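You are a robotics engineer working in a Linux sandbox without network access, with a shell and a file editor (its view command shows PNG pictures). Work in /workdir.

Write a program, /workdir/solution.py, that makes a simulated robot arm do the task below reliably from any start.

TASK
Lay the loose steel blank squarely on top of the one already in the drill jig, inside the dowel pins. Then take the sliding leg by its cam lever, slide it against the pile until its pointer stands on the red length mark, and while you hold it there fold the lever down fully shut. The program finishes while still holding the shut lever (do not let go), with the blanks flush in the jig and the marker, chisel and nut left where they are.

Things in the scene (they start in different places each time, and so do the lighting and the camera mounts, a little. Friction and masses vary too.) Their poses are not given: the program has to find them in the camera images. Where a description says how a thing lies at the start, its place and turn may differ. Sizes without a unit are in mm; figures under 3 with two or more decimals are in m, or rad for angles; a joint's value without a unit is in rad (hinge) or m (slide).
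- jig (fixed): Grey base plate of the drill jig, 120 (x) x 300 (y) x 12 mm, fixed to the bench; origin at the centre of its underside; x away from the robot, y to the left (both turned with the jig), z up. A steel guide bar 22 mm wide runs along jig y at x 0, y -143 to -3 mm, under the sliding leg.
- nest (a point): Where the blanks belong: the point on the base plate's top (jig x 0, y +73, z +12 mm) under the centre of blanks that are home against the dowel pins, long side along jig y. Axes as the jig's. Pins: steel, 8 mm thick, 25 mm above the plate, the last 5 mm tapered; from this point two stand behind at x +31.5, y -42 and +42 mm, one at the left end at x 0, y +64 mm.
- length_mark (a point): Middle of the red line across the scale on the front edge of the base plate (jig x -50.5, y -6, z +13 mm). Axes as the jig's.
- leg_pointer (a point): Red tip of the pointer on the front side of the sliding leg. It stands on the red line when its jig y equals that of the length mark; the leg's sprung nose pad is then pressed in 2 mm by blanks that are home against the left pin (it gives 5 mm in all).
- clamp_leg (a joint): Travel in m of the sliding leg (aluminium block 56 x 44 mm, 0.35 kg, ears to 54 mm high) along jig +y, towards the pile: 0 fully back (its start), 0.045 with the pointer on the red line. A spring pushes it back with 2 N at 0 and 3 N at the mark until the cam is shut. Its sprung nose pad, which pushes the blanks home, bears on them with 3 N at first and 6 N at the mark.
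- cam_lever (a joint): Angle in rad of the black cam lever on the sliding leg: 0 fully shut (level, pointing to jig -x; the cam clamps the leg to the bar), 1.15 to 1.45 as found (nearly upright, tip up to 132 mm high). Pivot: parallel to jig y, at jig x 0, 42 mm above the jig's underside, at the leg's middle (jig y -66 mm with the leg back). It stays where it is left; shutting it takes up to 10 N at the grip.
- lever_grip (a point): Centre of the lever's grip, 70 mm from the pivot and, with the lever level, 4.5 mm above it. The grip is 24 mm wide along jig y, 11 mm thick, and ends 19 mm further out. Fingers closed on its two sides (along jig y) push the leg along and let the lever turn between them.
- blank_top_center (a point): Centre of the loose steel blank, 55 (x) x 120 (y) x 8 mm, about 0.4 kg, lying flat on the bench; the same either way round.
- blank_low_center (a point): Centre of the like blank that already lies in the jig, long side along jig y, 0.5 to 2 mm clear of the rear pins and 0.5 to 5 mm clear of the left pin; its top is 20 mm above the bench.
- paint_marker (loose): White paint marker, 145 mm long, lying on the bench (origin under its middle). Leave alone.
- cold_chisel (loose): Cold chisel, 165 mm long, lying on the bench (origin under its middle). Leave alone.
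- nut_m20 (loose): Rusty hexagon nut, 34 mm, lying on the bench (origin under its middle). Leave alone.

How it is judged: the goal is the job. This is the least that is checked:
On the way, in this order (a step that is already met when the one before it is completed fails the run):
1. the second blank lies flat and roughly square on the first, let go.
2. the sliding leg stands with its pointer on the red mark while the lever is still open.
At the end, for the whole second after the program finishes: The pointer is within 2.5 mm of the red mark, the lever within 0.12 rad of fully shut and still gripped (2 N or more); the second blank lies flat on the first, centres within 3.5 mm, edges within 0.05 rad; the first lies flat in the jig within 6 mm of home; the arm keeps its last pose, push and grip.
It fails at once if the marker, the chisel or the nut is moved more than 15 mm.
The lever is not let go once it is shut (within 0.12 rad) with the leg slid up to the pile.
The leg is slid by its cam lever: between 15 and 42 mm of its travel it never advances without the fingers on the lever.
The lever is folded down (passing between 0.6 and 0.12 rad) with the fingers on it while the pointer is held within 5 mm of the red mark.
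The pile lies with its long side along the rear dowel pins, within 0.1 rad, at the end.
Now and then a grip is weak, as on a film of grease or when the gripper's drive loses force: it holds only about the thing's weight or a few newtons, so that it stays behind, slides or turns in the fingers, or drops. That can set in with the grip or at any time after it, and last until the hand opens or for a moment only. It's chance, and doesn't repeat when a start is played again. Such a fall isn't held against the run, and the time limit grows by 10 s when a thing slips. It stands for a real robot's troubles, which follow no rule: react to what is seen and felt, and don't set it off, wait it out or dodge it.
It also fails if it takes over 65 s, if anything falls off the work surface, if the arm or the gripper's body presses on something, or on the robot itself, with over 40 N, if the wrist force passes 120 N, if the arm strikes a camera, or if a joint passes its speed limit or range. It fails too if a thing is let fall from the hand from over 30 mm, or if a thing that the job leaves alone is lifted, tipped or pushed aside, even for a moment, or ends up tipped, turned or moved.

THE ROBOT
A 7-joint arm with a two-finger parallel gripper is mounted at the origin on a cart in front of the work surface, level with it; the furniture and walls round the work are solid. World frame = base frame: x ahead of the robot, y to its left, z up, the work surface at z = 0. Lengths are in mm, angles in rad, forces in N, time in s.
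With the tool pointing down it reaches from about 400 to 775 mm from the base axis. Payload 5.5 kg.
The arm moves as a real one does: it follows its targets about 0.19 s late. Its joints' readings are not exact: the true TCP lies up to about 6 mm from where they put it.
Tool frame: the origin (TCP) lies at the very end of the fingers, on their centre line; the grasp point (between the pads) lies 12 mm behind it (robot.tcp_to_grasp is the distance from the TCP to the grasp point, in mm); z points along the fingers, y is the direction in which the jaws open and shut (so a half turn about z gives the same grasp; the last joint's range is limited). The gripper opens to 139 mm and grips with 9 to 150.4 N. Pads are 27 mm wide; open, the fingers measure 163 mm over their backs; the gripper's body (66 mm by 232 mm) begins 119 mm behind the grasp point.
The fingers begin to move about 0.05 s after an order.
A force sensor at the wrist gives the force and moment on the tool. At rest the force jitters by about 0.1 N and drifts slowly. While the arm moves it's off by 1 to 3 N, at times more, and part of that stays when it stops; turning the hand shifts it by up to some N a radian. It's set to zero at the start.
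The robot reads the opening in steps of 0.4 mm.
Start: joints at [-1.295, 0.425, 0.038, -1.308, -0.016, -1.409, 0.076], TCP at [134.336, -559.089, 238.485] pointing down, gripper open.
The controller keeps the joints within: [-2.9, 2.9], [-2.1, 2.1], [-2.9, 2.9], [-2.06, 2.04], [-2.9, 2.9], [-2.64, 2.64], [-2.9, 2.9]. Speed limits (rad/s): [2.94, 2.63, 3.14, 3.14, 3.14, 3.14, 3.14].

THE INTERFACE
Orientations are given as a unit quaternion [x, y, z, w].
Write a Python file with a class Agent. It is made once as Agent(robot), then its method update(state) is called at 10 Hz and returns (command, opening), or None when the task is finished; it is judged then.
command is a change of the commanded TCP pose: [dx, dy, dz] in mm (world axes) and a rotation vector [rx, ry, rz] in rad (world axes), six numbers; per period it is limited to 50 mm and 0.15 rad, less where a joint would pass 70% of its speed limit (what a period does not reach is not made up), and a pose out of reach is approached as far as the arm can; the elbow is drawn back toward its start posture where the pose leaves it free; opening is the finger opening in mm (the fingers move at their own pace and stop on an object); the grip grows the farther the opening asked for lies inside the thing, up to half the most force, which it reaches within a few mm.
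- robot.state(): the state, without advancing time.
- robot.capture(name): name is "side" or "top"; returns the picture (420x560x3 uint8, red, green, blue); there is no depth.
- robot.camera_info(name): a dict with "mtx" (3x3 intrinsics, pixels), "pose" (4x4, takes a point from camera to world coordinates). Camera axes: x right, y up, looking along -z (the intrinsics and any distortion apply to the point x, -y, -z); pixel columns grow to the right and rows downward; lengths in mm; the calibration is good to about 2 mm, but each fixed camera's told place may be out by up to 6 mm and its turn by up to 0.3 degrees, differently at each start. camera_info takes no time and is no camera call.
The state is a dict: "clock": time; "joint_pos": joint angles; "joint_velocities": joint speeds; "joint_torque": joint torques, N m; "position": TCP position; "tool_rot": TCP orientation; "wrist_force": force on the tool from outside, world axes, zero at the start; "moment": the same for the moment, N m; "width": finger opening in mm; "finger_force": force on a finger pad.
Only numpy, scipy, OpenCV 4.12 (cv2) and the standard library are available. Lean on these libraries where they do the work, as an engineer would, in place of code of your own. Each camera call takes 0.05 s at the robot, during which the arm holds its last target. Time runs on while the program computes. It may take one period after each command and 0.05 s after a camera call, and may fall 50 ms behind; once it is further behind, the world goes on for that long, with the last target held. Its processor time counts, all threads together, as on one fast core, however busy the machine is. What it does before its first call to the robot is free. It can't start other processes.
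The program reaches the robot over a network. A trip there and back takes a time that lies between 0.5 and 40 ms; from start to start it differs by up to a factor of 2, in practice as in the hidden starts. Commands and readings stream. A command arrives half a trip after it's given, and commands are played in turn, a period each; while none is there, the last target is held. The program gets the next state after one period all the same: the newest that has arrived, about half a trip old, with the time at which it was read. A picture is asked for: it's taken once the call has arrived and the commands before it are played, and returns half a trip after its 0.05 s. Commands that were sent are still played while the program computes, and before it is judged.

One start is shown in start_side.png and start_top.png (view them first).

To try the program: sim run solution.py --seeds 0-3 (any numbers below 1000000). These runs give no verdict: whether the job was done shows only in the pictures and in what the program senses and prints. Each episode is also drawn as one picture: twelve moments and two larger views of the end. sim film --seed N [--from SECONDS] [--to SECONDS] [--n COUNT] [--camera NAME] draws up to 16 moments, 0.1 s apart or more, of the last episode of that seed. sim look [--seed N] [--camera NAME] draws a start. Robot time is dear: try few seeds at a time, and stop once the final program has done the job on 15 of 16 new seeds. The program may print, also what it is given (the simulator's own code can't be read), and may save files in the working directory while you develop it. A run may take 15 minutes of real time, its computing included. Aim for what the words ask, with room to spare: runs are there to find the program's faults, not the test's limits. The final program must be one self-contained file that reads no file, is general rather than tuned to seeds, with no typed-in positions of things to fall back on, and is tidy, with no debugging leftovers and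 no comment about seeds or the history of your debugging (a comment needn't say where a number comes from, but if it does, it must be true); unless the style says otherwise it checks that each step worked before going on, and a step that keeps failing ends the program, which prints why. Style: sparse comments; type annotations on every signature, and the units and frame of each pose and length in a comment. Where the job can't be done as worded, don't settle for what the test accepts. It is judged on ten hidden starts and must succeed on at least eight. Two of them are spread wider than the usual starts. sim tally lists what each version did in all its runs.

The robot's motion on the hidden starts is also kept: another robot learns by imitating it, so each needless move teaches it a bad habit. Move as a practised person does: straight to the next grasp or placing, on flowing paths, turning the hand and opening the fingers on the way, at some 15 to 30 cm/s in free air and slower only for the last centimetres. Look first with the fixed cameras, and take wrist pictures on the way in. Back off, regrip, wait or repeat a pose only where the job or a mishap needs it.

View /workdir/start_side.png

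View /workdir/start_top.png

```bash
cd /workdir; ls -la; sim --help; sim run --help; sim look --help; sim film --help; python3 -c "import cv2,scipy,numpy;print(cv2.__version__,scipy.__version__,numpy.__version__)"; nproc
```

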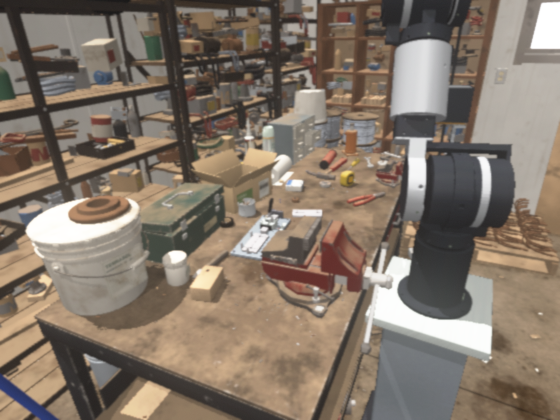

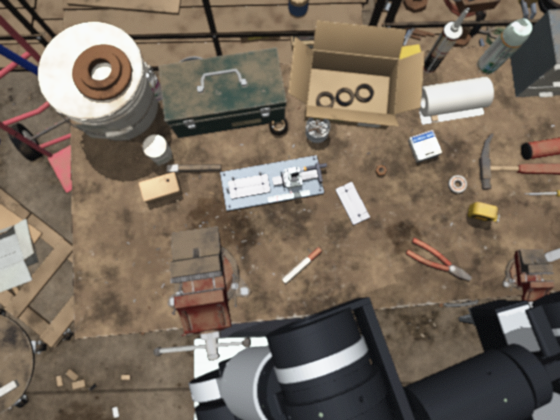

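```text
total 672
drwxr-xr-x  3 agent agent   4096 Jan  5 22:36 .
drwxr-xr-x 23 root  root    4096 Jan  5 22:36 ..
drwxr-xr-x  2 agent agent   4096 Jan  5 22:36 pics
-rw-r--r--  1 agent agent 323273 Jan  1  1970 start_side.png
-rw-r--r--  1 agent agent 349530 Jan  1  1970 start_top.png
usage: sim [-h] {run,look,film,tally} ...

positional arguments:
  {run,look,film,tally}

options:
  -h, --help            show this help message and exit
usage: sim run [-h] [--seeds SEEDS] [--film] program

positional arguments:
  program

options:
  -h, --help     show this help message and exit
  --seeds SEEDS
  --film
usage: sim look [-h] [--seed SEED] [--camera CAMERA]

options:
  -h, --help       show this help message and exit
  --seed SEED
  --camera CAMERA
usage: sim film [-h] [--seed SEED] [--from START] [--to STOP] [--n N]
                [--camera CAMERA]

options:
  -h, --help       show this help message and exit
  --seed SEED
  --from START
  --to STOP
  --n N
  --camera CAMERA
4.12.0 1.16.1 2.3.5
4
```

```bash
cd /workdir; mkdir -p data; cat > grab.py <<'E'
import numpy as np, cv2, os, pickle
class Agent:
    def __init__(s, robot):
        s.r=robot
    def update(s, st):
        r=s.r
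        d={n:(r.capture(n),r.camera_info(n)) for n in("top","side")}
        d['top2']=r.capture('top')
        d['st']=st
        k=int(abs(d['top'][1]['pose'][0][3])*1000)
        pickle.dump(d,open(f"/workdir/data/g{k}.pkl","wb"))
        print(k, d['top'][1], d['side'][1], st, r.tcp_to_grasp, [a for a in dir(r) if a[0]!='_'])
        return None
E
time sim run grab.py --seeds 0-1; ls data pics; sim tally
```

```text
seed 0: ran (1.51 s)
  peaks (forces smoothed over 0.04 s; joint_speed as a share of its limit): {'wrist_N': 0.07, 'joint_speed': 0.0}
  printed:
    307144 {'mtx': array([[463.91864692,   0.        , 280.08112097],
           [  0.        , 463.91864692, 208.78908087],
           [  0.        ,   0.        ,   1.        ]]), 'pose': array([[ 2.60183290e-03,  9.85216886e-01, -1.71291906e-01,
             3.07144024e+02],
           [-9.99994069e-01,  2.94995080e-03,  1.77780653e-03,
            -7.32958682e+01],
           [ 2.25682771e-03,  1.71286265e-01,  9.85218718e-01,
             1.38769488e+03],
           [ 0.00000000e+00,  0.00000000e+00,  0.00000000e+00,
             1.00000000e+00]])} {'mtx': array([[369.20076901,   0.        , 284.15678863],
           [  0.        , 369.20076901, 210.59651765],
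           [  0.        ,   0.        ,   1.        ]]), 'pose': array([[-8.81682958e-01,  1.95655862e-01, -4.29364584e-01,
            -6.00445216e+01],
           [-4.71638324e-01, -3.92198286e-01,  7.89770724e-01,
             9.49372575e+02],
           [-1.38727826e-02,  8.98832180e-01,  4.38073347e-01,
             6.74620037e+02],
           [ 0.00000000e+00,  0.00000000e+00,  0.00000000e+00,
             1.00000000e+00]])} {'clock': 0.0, 'joint_pos': array([-1.29542827,  0.42476905,  0.03772311, -1.30897085, -0.01553401,
           -1.40887427,  0.07645369]), 'joint_velocities': array([-0.00072019, -0.00037131, -0.00084779, -0.00047307,  0.00027876,
            0.00192948,  0.0001137 ]), 'joint_torque': array([-2.99181346e-02, -7.27236521e+01, -3.03868075e+00,  2.57107528e+01,
           -1.84966391e+00, -7.16090178e-02,  2.47227151e-02]), 'position': array([ 134.34929671, -558.70811053,  238.23383406]), 'tool_rot': array([ 7.85373936e-01, -6.19021514e-01, -2.45317052e-04, -2.93524860e-04]), 'wrist_force': array([0., 0., 0.]), 'moment': array([-0.00411169, -0.00265959, -0.00618463]), 'finger_force': 0.0, 'width': 138.714} 11.5 ['MotionError', 'camera_info', 'capture', 'state', 'tcp_to_grasp']
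seed 1: ran (1.52 s)
  peaks (forces smoothed over 0.04 s; joint_speed as a share of its limit): {'wrist_N': 0.07, 'joint_speed': 0.0}
  printed:
    306920 {'mtx': array([[463.91864692,   0.        , 280.08112097],
           [  0.        , 463.91864692, 208.78908087],
           [  0.        ,   0.        ,   1.        ]]), 'pose': array([[-1.91147190e-02,  9.88945434e-01, -1.47042699e-01,
             3.06920254e+02],
           [-9.99809856e-01, -1.83393113e-02,  6.62736955e-03,
            -8.39864627e+01],
           [ 3.85744503e-03,  1.47141420e-01,  9.89107943e-01,
             1.38321112e+03],
           [ 0.00000000e+00,  0.00000000e+00,  0.00000000e+00,
             1.00000000e+00]])} {'mtx': array([[369.20076901,   0.        , 284.15678863],
           [  0.        , 369.20076901, 210.59651765],
           [  0.        ,   0.        ,   1.        ]]), 'pose': array([[-8.89800901e-01,  2.02863835e-01, -4.08779428e-01,
            -4.24622172e+01],
           [-4.56295988e-01, -4.09148910e-01,  7.90184245e-01,
             9.54364178e+02],
           [-6.95185118e-03,  8.89631066e-01,  4.56627023e-01,
             6.97822601e+02],
           [ 0.00000000e+00,  0.00000000e+00,  0.00000000e+00,
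             1.00000000e+00]])} {'clock': 0.0, 'joint_pos': array([-1.29539386,  0.42480058,  0.03767513, -1.30900509, -0.01552429,
           -1.40878326,  0.07638569]), 'joint_velocities': array([-6.08405582e-04, -8.74178951e-05,  6.10645099e-04,  1.88231962e-04,
            3.74711701e-04,  1.34923134e-03,  3.32702447e-04]), 'joint_torque': array([-2.63106788e-02, -7.26968092e+01, -3.02577639e+00,  2.57427062e+01,
           -1.82575260e+00, -6.12994647e-02,  2.43024275e-02]), 'position': array([ 134.35201363, -558.72376534,  238.20461619]), 'tool_rot': array([ 7.85391776e-01, -6.18998887e-01, -2.37610488e-04, -2.82997908e-04]), 'wrist_force': array([0., 0., 0.]), 'moment': array([ 0.00610306, -0.01396351,  0.00413125]), 'finger_force': 0.0, 'width': 138.714} 11.5 ['MotionError', 'camera_info', 'capture', 'state', 'tcp_to_grasp']
2 run
data:
g306920.pkl
g307144.pkl

pics:
version 1, grab.py: 2 runs, on seeds 0-1; peak wrist force 0 N, highest fall 0 mm, largest shift of a thing to be left alone 0 mm
The program as it stands hasn't run.

real	0m5.611s
user	0m0.017s
sys	0m0.008s
```

```bash
cd /workdir; sed -i 's/print(k, .*/print(k)/' grab.py; mv data/g307144.pkl data/s0.pkl; mv data/g306920.pkl data/s1.pkl; sim run grab.py --seeds 2-13 > o.txt; python3 - <<'E'
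import re,os,pickle,cv2,numpy as np
t=open('o.txt').read()
for s,k in re.findall(r'seed (\d+):.*?printed:\s+(\d+)',t,re.S): os.rename(f'data/g{k}.pkl',f'data/s{s}.pkl')
ims=[pickle.load(open(f'data/s{i}.pkl','rb'))['top'][0][:,:,::-1] for i in range(12)]
cv2.imwrite('m.png',np.vstack([np.hstack(ims[i*3:i*3+3]) for i in range(4)]))
d=pickle.load(open('data/s0.pkl','rb'))
print((d['top'][0].astype(float)-d['top2']).std())
cv2.imwrite('z.png',cv2.resize(d['top'][0][130:250,200:390,::-1],None,fx=8,fy=8,interpolation=cv2.INTER_CUBIC))
cv2.imwrite('z2.png',cv2.resize(d['side'][0][180:280,210:350,::-1],None,fx=10,fy=10,interpolation=cv2.INTER_CUBIC))
E
```

View /workdir/m.png

View /workdir/z.png

View /workdir/z2.png

```text
1.4242215345012137
```

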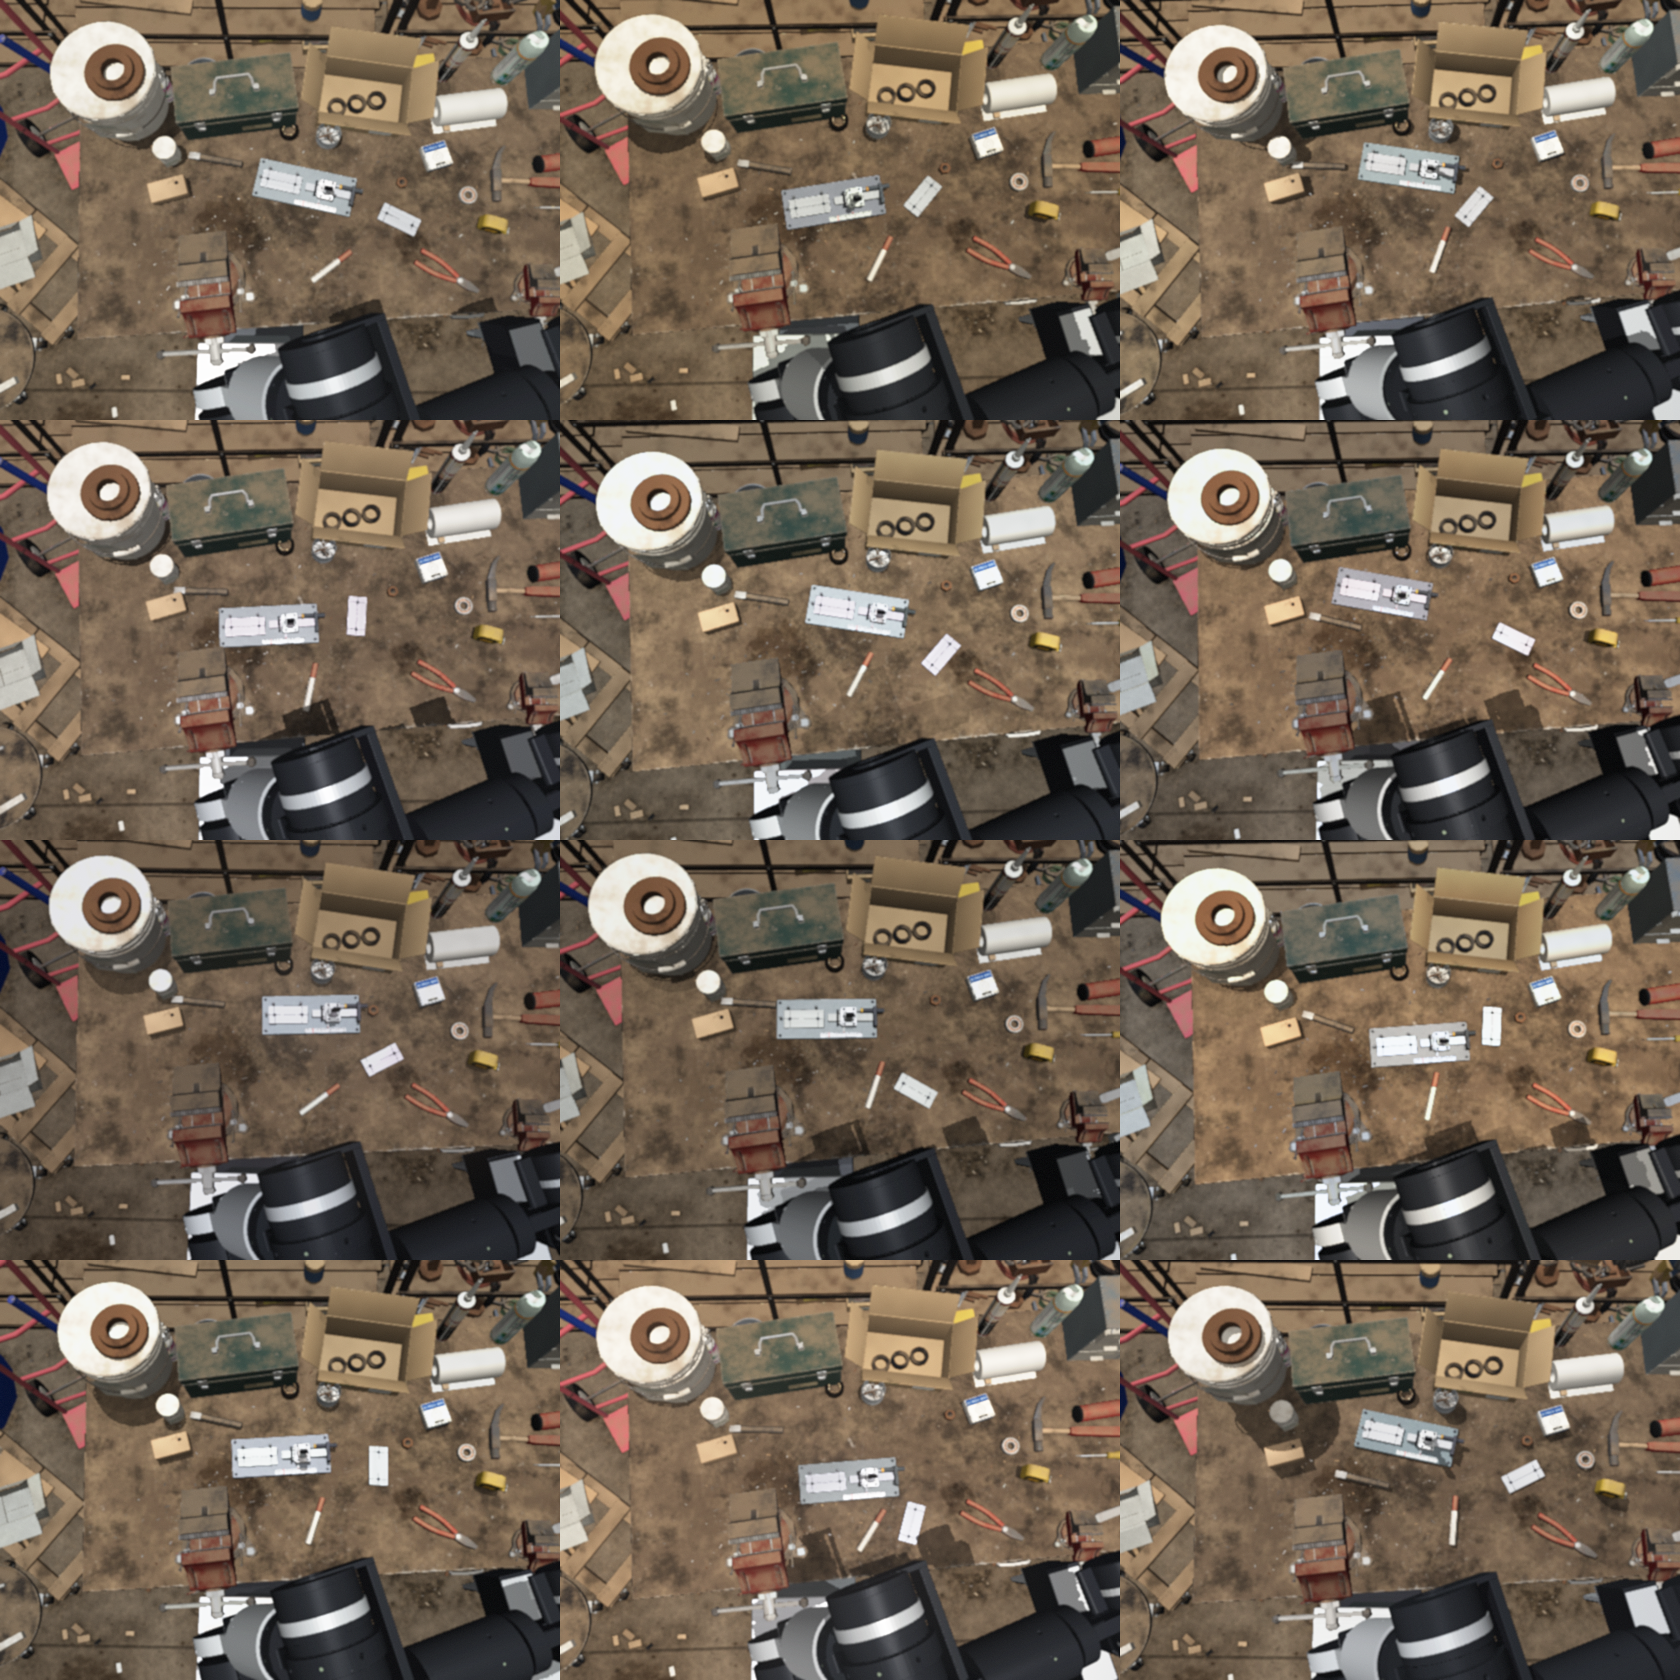

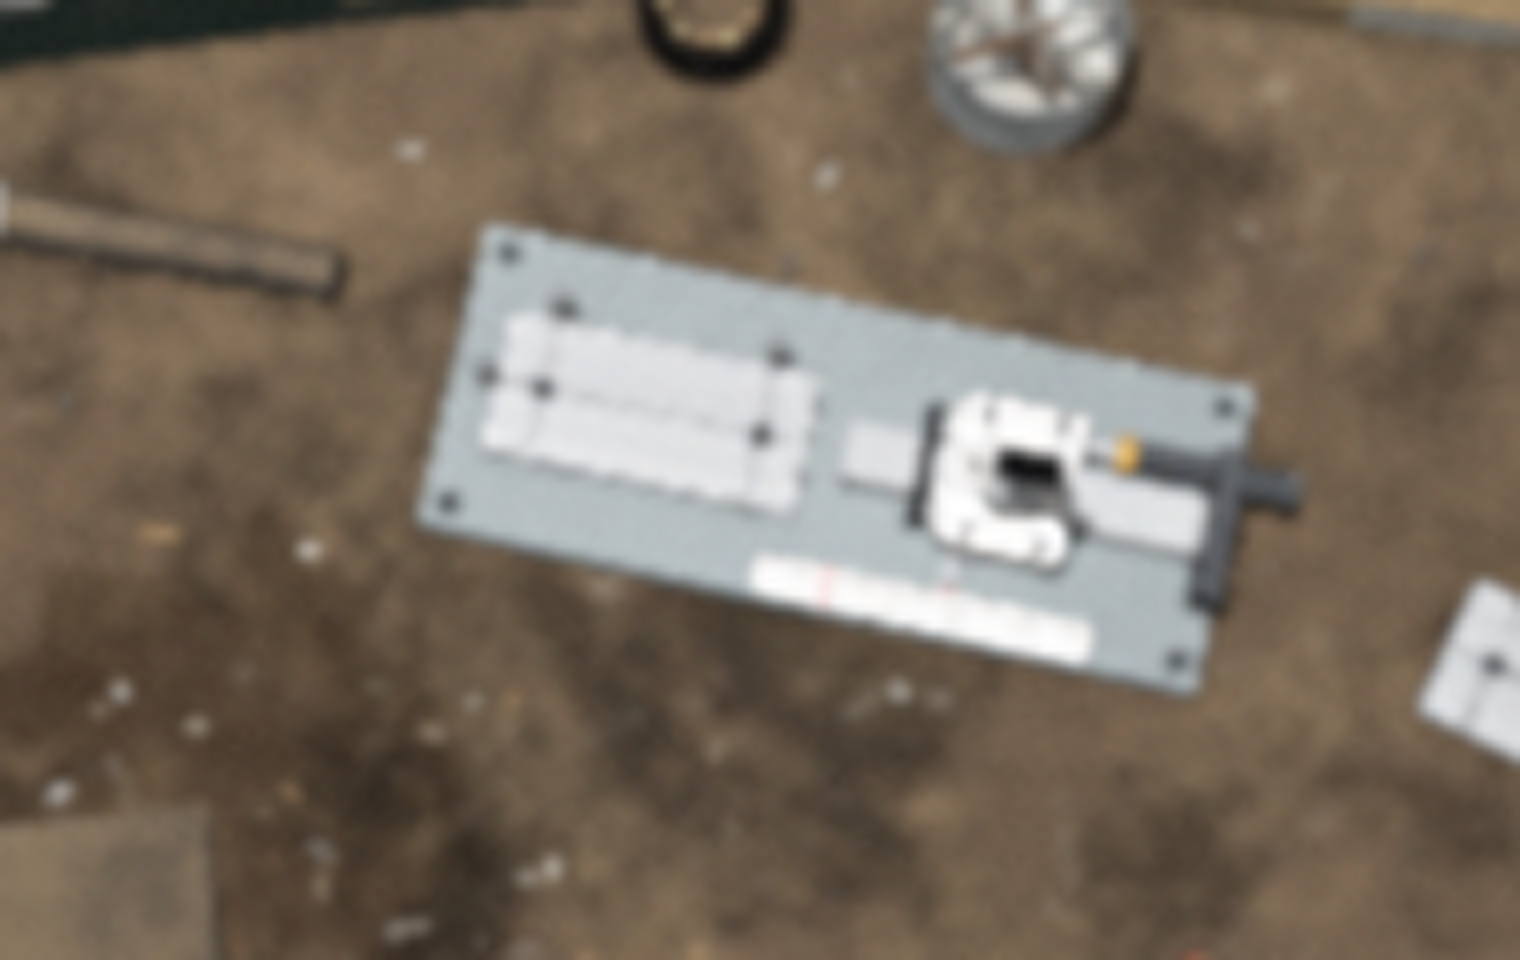

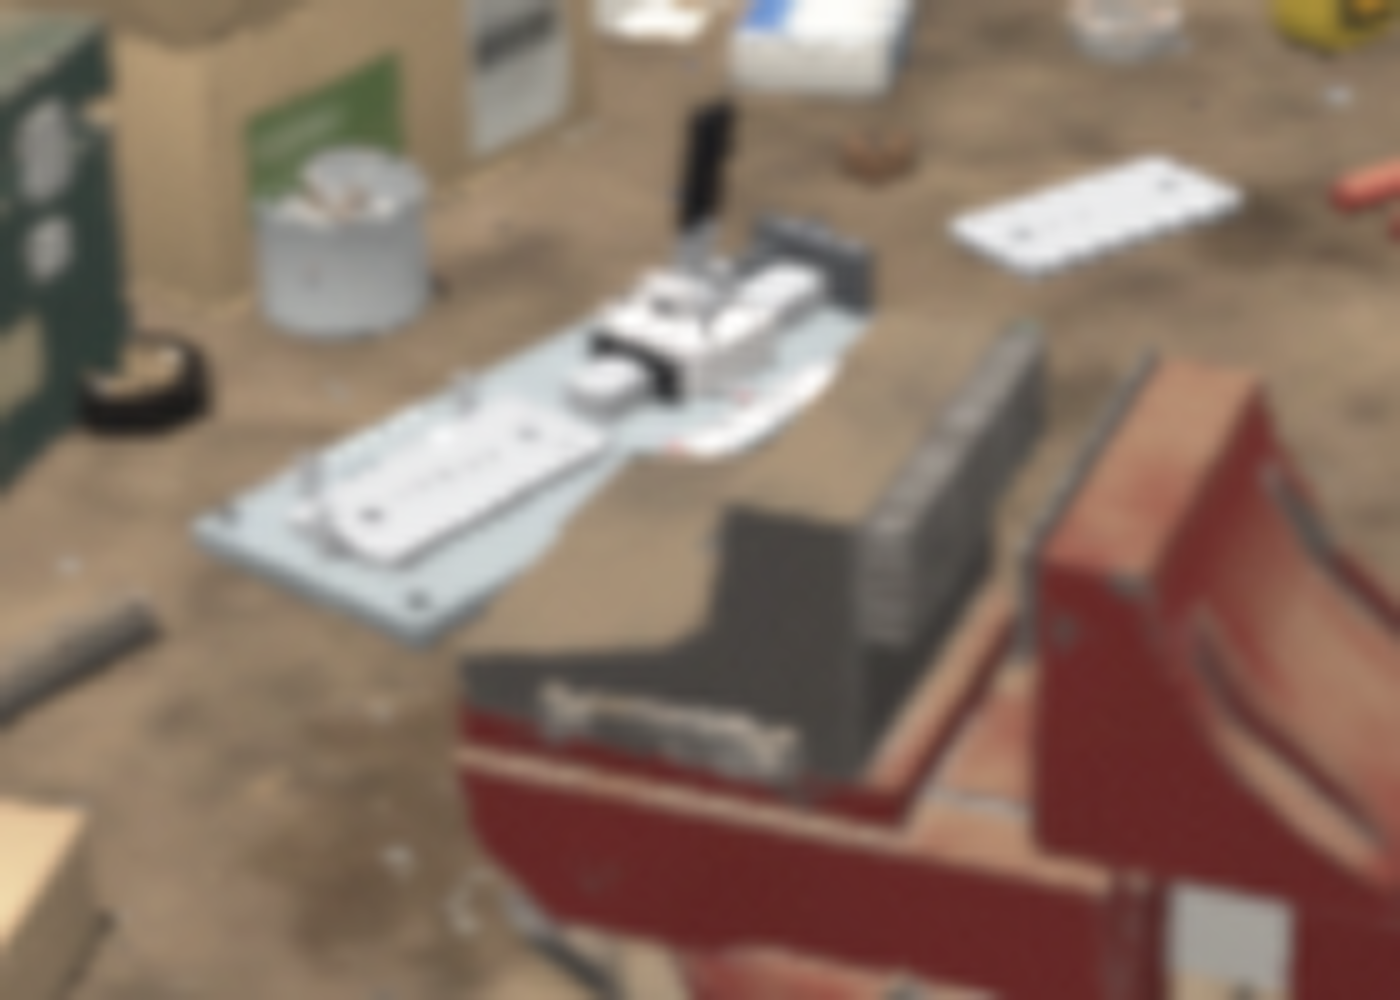

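```bash
cd /workdir; cat > dev0.py <<'E'
import pickle,cv2,numpy as np
def proj(ci,P):
    T=np.linalg.inv(ci['pose']);c=(P@T[:3,:3].T+T[:3,3])*[1,-1,-1];u=c@ci['mtx'].T;return u[...,:2]/u[...,2:]
def rect(im,ci,z,x0,x1,y0,y1,s=1):
    X,Y=np.meshgrid(np.arange(x1,x0,-s),np.arange(y1,y0,-s),indexing='ij')
    u=proj(ci,np.stack([X,Y,0*X+z],-1).astype(float)).astype(np.float32)
    return cv2.remap(im,u[...,0],u[...,1],cv2.INTER_CUBIC)
D=[pickle.load(open(f'data/s{i}.pkl','rb')) for i in range(14)]
if __name__=='__main__':
  for cam,box in (('top',(250,480,280,500)),('top',(260,400,-650,-450)),('side',(250,550,330,500))):
    R=[cv2.cvtColor(rect(*d[cam],0,*box),cv2.COLOR_RGB2GRAY).astype(np.float32) for d in D]
    R=[cv2.GaussianBlur(r,(0,0),2)-cv2.GaussianBlur(r,(0,0),12) for r in R]
    o=[]
    for r in R:
        m=cv2.matchTemplate(r,R[0][25:-25,25:-25],cv2.TM_CCOEFF_NORMED);_,v,_,l=cv2.minMaxLoc(m);o.append((25-l[1],25-l[0],v))
    o=np.array(o);o[:,:2]-=o[:,:2].mean(0);print(cam,'\n',o.T.round(1))
  ims=[cv2.resize(d['side'][0][170:290,200:350,::-1],None,fx=3,fy=3,interpolation=cv2.INTER_CUBIC) for d in D[:12]]
  cv2.imwrite('m.png',np.vstack([np.hstack(ims[i*4:i*4+4]) for i in range(3)]))
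  cv2.imwrite('z.png',rect(*D[8]['top'],8,200,900,-700,400,0.7)[:,:,::-1])
E
python3 dev0.py
```

View /workdir/m.png

View /workdir/z.png

```text
top 
 [[ 4.6 -4.4  4.6 -1.4 -4.4 -0.4 -1.4 -0.4 -0.4  7.6 -0.4 -9.4  1.6  3.6]
 [ 0.2  6.2  2.2 -5.8 -0.8 -2.8 -2.8 -0.8 -1.8  1.2  2.2 -2.8  3.2  2.2]
 [ 1.   1.   1.   1.   0.9  0.9  0.9  1.   0.9  1.   1.   1.   1.   1. ]]
top 
 [[ 1.6 -3.4  4.6  0.6 -7.4 -2.4  2.6  3.6 -1.4  6.6 -0.4 -7.4 -1.4  3.6]
 [-0.9  8.1  1.1 -7.9  3.1  0.1 -4.9 -0.9 -3.9  1.1  3.1 -1.9  4.1  0.1]
 [ 1.   0.9  1.   0.8  1.   1.   1.   0.9  0.9  1.   1.   0.9  1.   0.9]]
side 
 [[ -6.6  -0.6   3.4   2.4  -2.6  -0.6   2.4   0.4   0.4  -3.6  -1.6   9.4
    0.4  -2.6]
 [  6.3  -4.7   6.3  -4.7   0.3  -2.7  -0.7   1.3 -11.7   9.3   6.3  -3.7
    1.3  -2.7]
 [  1.    1.    1.    1.    1.    1.    1.    1.    1.    1.    1.    1.
    1.    1. ]]
```

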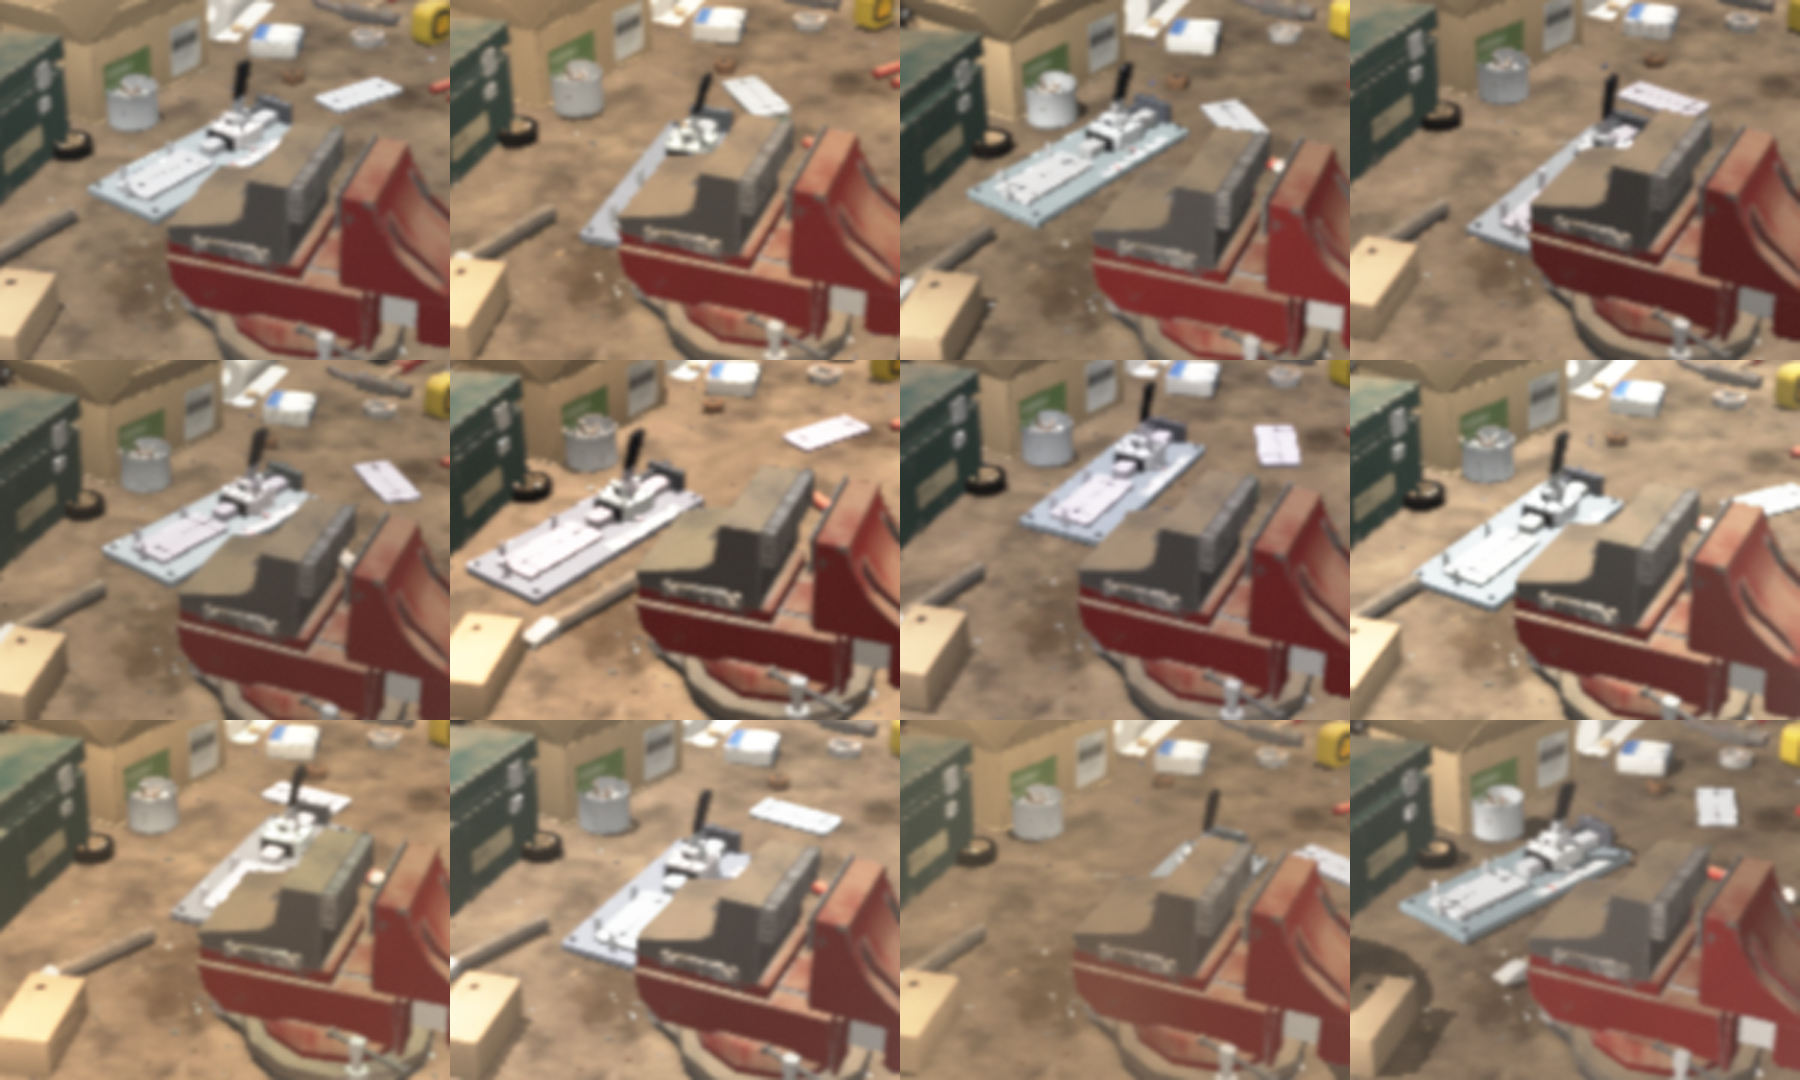

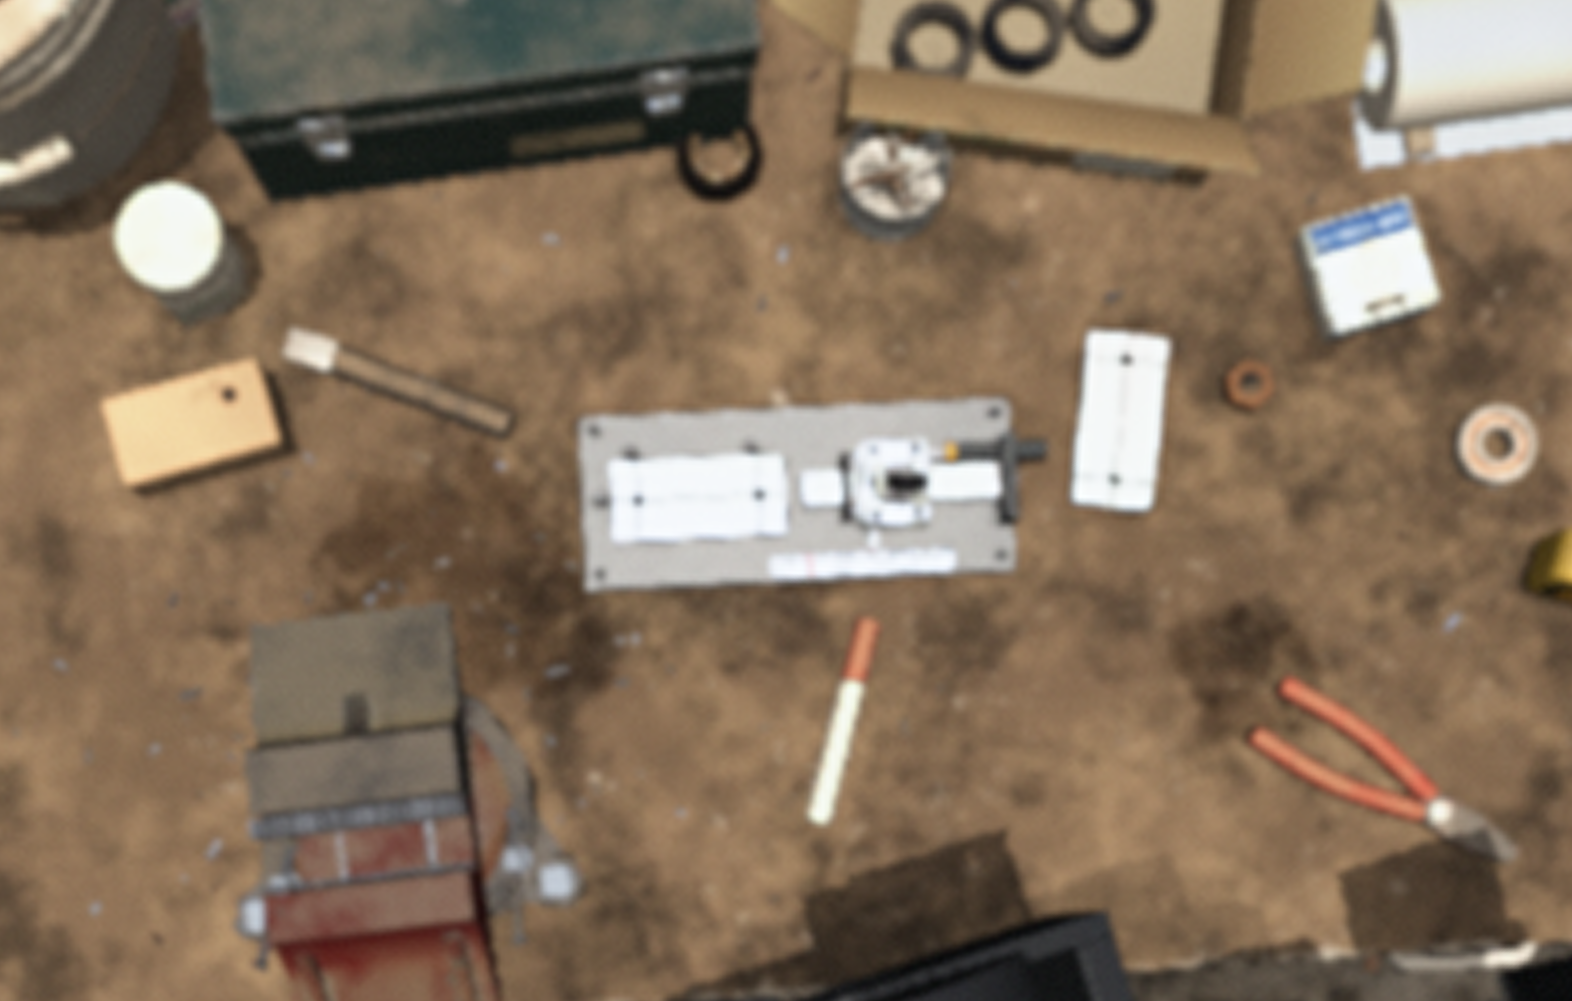

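```bash
cd /workdir; cat > p1.py <<'E'
"""Stack the loose blank in the drill jig, slide the leg to the mark and shut its cam lever.

The top camera gives the poses to about a centimetre; touch (bench, pins, pile) gives the rest.
Lengths are in mm, angles in rad, forces in N, times in s. "World" is the robot's base frame.
"""
from __future__ import annotations

from dataclasses import dataclass
from typing import Any, Callable, Generator

import cv2
import numpy as np
from scipy.ndimage import map_coordinates
from scipy.optimize import least_squares
from scipy.spatial.transform import Rotation

# Sizes in mm, along the thing's own x, y, z.
PLATE = np.array([120.0, 300.0, 12.0])
BLANK = np.array([55.0, 120.0, 8.0])
LEVER_WIDTH = 24.0
# Points in mm, jig frame; the pivot with the leg fully back.
NEST = np.array([0.0, 73.0, 12.0])
PIVOT = np.array([0.0, -66.0, 42.0])
# Centre of the lever's grip from the pivot with the lever shut: mm, jig axes.
GRIP = np.array([-70.0, 0.0, 4.5])


class Failure(Exception):
    """A step that cannot be completed."""


@dataclass
class Frame:
    """A frame that stands level: origin in mm (world) and yaw in rad about world z."""

    origin: np.ndarray
    yaw: float

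    @property
    def axes(self) -> np.ndarray:
        """Rows are the frame's x, y and z directions in the world."""
        return Rotation.from_euler("z", self.yaw).as_matrix().T

    def to_world(self, points: Any) -> np.ndarray:
        return np.asarray(points, float) @ self.axes + self.origin

    def to_local(self, points: Any) -> np.ndarray:
        return (np.asarray(points, float) - self.origin) @ self.axes.T


def wrap(angle: float, period: float = 2 * np.pi) -> float:
    return (angle + period / 2) % period - period / 2


def swing(offsets: np.ndarray, angle: float) -> np.ndarray:
    """Offsets from the pivot (mm, jig axes) after the lever opens by angle (rad)."""
    return Rotation.from_euler("y", angle).apply(offsets)


class View:
    """One picture from the top camera. Points are in mm, world frame as that camera tells it."""

    CELL = 3.0  # mm per cell of the search grid
    REACH = 800.0  # mm from the base axis that are searched

    def __init__(self, image: np.ndarray, info: dict) -> None:
        self.rgb = image.astype(np.float32)
        self.mtx = np.asarray(info["mtx"])
        self.to_camera = np.linalg.inv(info["pose"])
        xs = np.arange(280.0, self.REACH, self.CELL)
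        ys = np.arange(-self.REACH, self.REACH, self.CELL)
        self.grid = np.stack(np.meshgrid(xs, ys, [0.0]), -1)[:, :, 0]

    def project(self, points: np.ndarray) -> np.ndarray:
        """Pixel column and row of each point."""
        rays = (points @ self.to_camera[:3, :3].T + self.to_camera[:3, 3]) * [1, -1, -1]
        pixels = rays @ self.mtx.T
        return pixels[..., :2] / pixels[..., 2:]

    def sample(self, layer: np.ndarray, points: np.ndarray) -> np.ndarray:
        pixels = self.project(points)
        return map_coordinates(layer, [pixels[..., 1], pixels[..., 0]], order=1)

    def steel(self) -> np.ndarray:
        """Per pixel, 1 on bright grey metal and 0 on the brown bench."""
        red, blue = self.rgb[..., 0], self.rgb[..., 2]
        bright = np.clip((blue / np.median(blue) - 1.3) / 0.5, 0, 1)
        grey = np.clip((blue / (red + 1) - 0.76) / 0.1, 0, 1)
        return bright * grey

    def search(self, layer: np.ndarray, size: np.ndarray, top: float,
               yaws: np.ndarray) -> tuple[Frame, float]:
        """The rectangle (size in mm, at height top) that best stands out in layer, and its score."""
        plan = self.sample(layer, self.grid + [0, 0, top])
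        half = int((np.hypot(*size[:2]) / 2 + 20) / self.CELL)
        steps = np.arange(-half, half + 1) * self.CELL
        cells = np.stack(np.meshgrid(steps, steps, [0.0]), -1)[:, :, 0]
        best = (Frame(np.zeros(3), 0.0), -np.inf)
        for yaw in yaws:
            outside = (np.abs(Frame(np.zeros(3), yaw).to_local(cells)) - size / 2)[..., :2].max(-1)
            face, rim = outside < 0, (outside > 3) & (outside < 15)
            kernel = (face / face.sum() - rim / rim.sum()).astype(np.float32)
            scores = cv2.filter2D(plan, -1, kernel, borderType=cv2.BORDER_CONSTANT)
            _, score, _, (col, row) = cv2.minMaxLoc(scores)
            if score > best[1]:
                best = (Frame(self.grid[row, col].copy(), float(yaw)), score)
        return best

    def fit_edges(self, frame: Frame, size: np.ndarray, top: float) -> Frame:
        """Refine the frame of a bright rectangle (size in mm, at height top) on its outline."""
        normals = np.repeat([[1.0, 0, 0], [-1, 0, 0], [0, 1, 0], [0, -1, 0]], 30, axis=0)
        along = np.tile(np.linspace(-0.85, 0.85, 30), 4)[:, None] * normals[:, [1, 0, 2]]
        outline = (normals + along) * size / 2 + [0, 0, top]
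        model = np.column_stack([normals[:, :2], np.cross(outline, normals)[:, 2], np.ones(120)])
        for span in (12.0, 6.0, 5.0):
            offsets = np.linspace(-span, span, 25)
            probes = outline[:, None] + offsets[:, None] * normals[:, None]
            profiles = self.sample(self.rgb[..., 2], frame.to_world(probes))
            fall = np.maximum(-np.gradient(profiles, axis=1), 0) ** 2 + 1e-6
            edges = fall @ offsets / fall.sum(1)
            shift = least_squares(lambda p: model @ p - edges, np.zeros(4), lambda p: model.copy(),
                                  loss="soft_l1", f_scale=0.5).x
            frame = Frame(frame.to_world([shift[0], shift[1], 0]), frame.yaw + shift[2])
        return frame

    def find_jig(self) -> Frame | None:
        frame, score = self.search(self.steel(), PLATE, PLATE[2], np.arange(-0.8, 0.81, 0.08))
        self.sj = score
        return self.fit_edges(frame, PLATE, PLATE[2]) if score > 0.45 else None

    def cover(self, frame: Frame, size: np.ndarray) -> np.ndarray:
        """Per pixel, 1 on the top face of a box (size in mm) that stands at frame."""
        corners = np.array([[1, 1, 2], [1, -1, 2], [-1, -1, 2], [-1, 1, 2]]) * size / 2
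        pixels = self.project(frame.to_world(corners)).round().astype(np.int32)
        return cv2.fillConvexPoly(np.zeros(self.rgb.shape[:2], np.float32), pixels, 1.0)

    def find_blank(self, jig: Frame) -> Frame | None:
        layer = self.steel() * (1 - self.cover(jig, PLATE + [6, 6, 0]))
        frame, score = self.search(layer, BLANK, BLANK[2], np.arange(0, np.pi, np.pi / 24))
        self.sb = score
        return self.fit_edges(frame, BLANK, BLANK[2]) if score > 0.5 else None

    def lever_angle(self, jig: Frame, angles: np.ndarray) -> float:
        """Of the angles (rad), the one at which the black grip best covers the dark pixels."""
        body = np.stack(np.meshgrid(np.linspace(-19, 19, 9), np.linspace(-10, 10, 5),
                                    np.linspace(-5, 5, 5)), -1).reshape(-1, 3) + GRIP
        light = np.minimum(self.rgb.max(-1), 120)
        seen = [self.sample(light, jig.to_world(PIVOT + swing(body, a))).mean() for a in angles]
        return float(angles[np.argmin(seen)])
E
cat > dev1.py <<'E'
from p1 import *
from dev0 import D,proj
import time
T=[];S=[]
for i,d in enumerate(D):
    t=time.process_time();v=View(*d['top']);j=v.find_jig();b=v.find_blank(j);a=v.lever_angle(j,np.arange(1,1.6,.01));t=time.process_time()-t
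    l=v.fit_edges(Frame(j.to_world([-1,71,0]),j.yaw),BLANK,20)
    sv=View(*d['side'])
    print(i,j.origin.round(1),round(j.yaw,3),b.origin.round(1),round(b.yaw,2),j.to_local(b.origin).round(),round(a,2),np.round([v.sj,v.sb,t],2),j.to_local(l.origin).round(1),round(l.yaw-j.yaw,3))
    X,Y=np.meshgrid(np.arange(80,-80,-.5),np.arange(180,-200,-.5),indexing='ij')
    im=np.dstack([v.sample(v.rgb[...,c],j.to_world(np.dstack([X,Y,0*X+12]))) for c in(2,1,0)]);T.append(im)
    p=sv.project(j.to_world(PIVOT+swing(np.array([[0,0,4.5],[-89,0,4.5]]),a)));o=p[0].astype(int)-[20,32]
    c=cv2.resize(d['side'][0][o[1]:o[1]+40,o[0]:o[0]+40,::-1],None,fx=6,fy=6,interpolation=cv2.INTER_CUBIC);q=((p-o+.5)*6).astype(int);cv2.line(c,q[0],q[1],(0,255,0));S.append(c)
cv2.imwrite('z.png',cv2.resize(np.mean(T,0),None,fx=2,fy=2))
cv2.imwrite('m.png',np.vstack([np.hstack(S[:7]),np.hstack(S[7:])]))
E
python3 dev1.py
```

View /workdir/m.png

View /workdir/z.png

```text
0 [ 615.4 -148.7    0. ] -0.216 [ 517.2 -433.2    0. ] 2.68 [ -35. -299.    0.] 1.3 [0.92 0.95 0.23] [-0.2 72.7  0. ] 0.002
1 [533.4 -73.    0. ] 0.148 [ 547.1 -341.8    0. ] 0.86 [ -26. -268.    0.] 1.25 [0.9  0.96 0.22] [-1.3 71.8  0. ] -0.004
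2 [ 661.  -116.4    0. ] -0.181 [ 532.9 -313.4    0. ] 0.83 [ -91. -217.    0.] 1.23 [0.9  0.97 0.21] [-0.4 71.3  0. ] -0.006
3 [539.1 -51.7   0. ] 0.038 [ 565.4 -322.2    0. ] 1.48 [  16. -271.    0.] 1.38 [0.89 0.96 0.21] [-1.1 71.7  0. ] -0.01
4 [ 603.2 -150.9    0. ] -0.189 [ 464.5 -395.     0. ] 0.81 [ -90. -266.    0.] 1.29 [0.92 0.98 0.21] [-0.3 70.5  0. ] -0.001
5 [652.1 -37.1   0. ] -0.198 [ 501.2 -436.7    0. ] 2.65 [ -69. -421.    0.] 1.2 [0.89 0.97 0.21] [-1.5 68.9  0. ] -0.001
6 [ 634.5 -188.1    0. ] 0.042 [ 498.8 -408.5    0. ] 0.5 [-145. -214.    0.] 1.32 [0.89 0.96 0.2 ] [-1.1 70.3  0. ] -0.015
7 [616.8 -72.9   0. ] 0.003 [ 397.  -333.9    0. ] 2.61 [-221. -260.    0.] 1.28 [0.93 0.98 0.19] [-1.1 68.7  0. ] -0.005
8 [ 554.1 -157.6    0. ] 0.048 [ 606.1 -383.8    0. ] 1.47 [  41. -228.    0.] 1.28 [0.9  0.96 0.19] [-1.  69.4  0. ] -0.001
9 [581.5 -72.4   0. ] 0.065 [ 553.2 -371.9    0. ] 1.54 [ -48. -297.    0.] 1.3 [0.92 0.97 0.2 ] [-0.5 72.2  0. ] 0.008
10 [ 494.6 -133.3    0. ] 0.056 [ 360.2 -320.3    0. ] 1.27 [-145. -179.    0.] 1.39 [0.91 0.96 0.2 ] [-1.4 69.4  0. ] -0.002
11 [ 645.7 -102.3    0. ] -0.205 [ 529.4 -453.9    0. ] 0.47 [ -42. -368.    0.] 1.24 [0.85 0.95 0.2 ] [-1.5 71.8  0. ] -0.003
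12 [658.8   3.1   0. ] 0.125 [ 586.4 -312.6    0. ] 0.46 [-111. -304.    0.] 1.2 [0.9  0.93 0.2 ] [-0.4 71.8  0. ] 0.001
13 [591.7 -69.5   0. ] 0.023 [ 552.4 -419.7    0. ] 2.89 [ -47. -349.    0.] 1.36 [0.89 0.97 0.2 ] [-0.8 68.9  0. ] -0.003
[ WARN:0@3.902] global loadsave.cpp:1063 imwrite_ Unsupported depth image for selected encoder is fallbacked to CV_8U.
```

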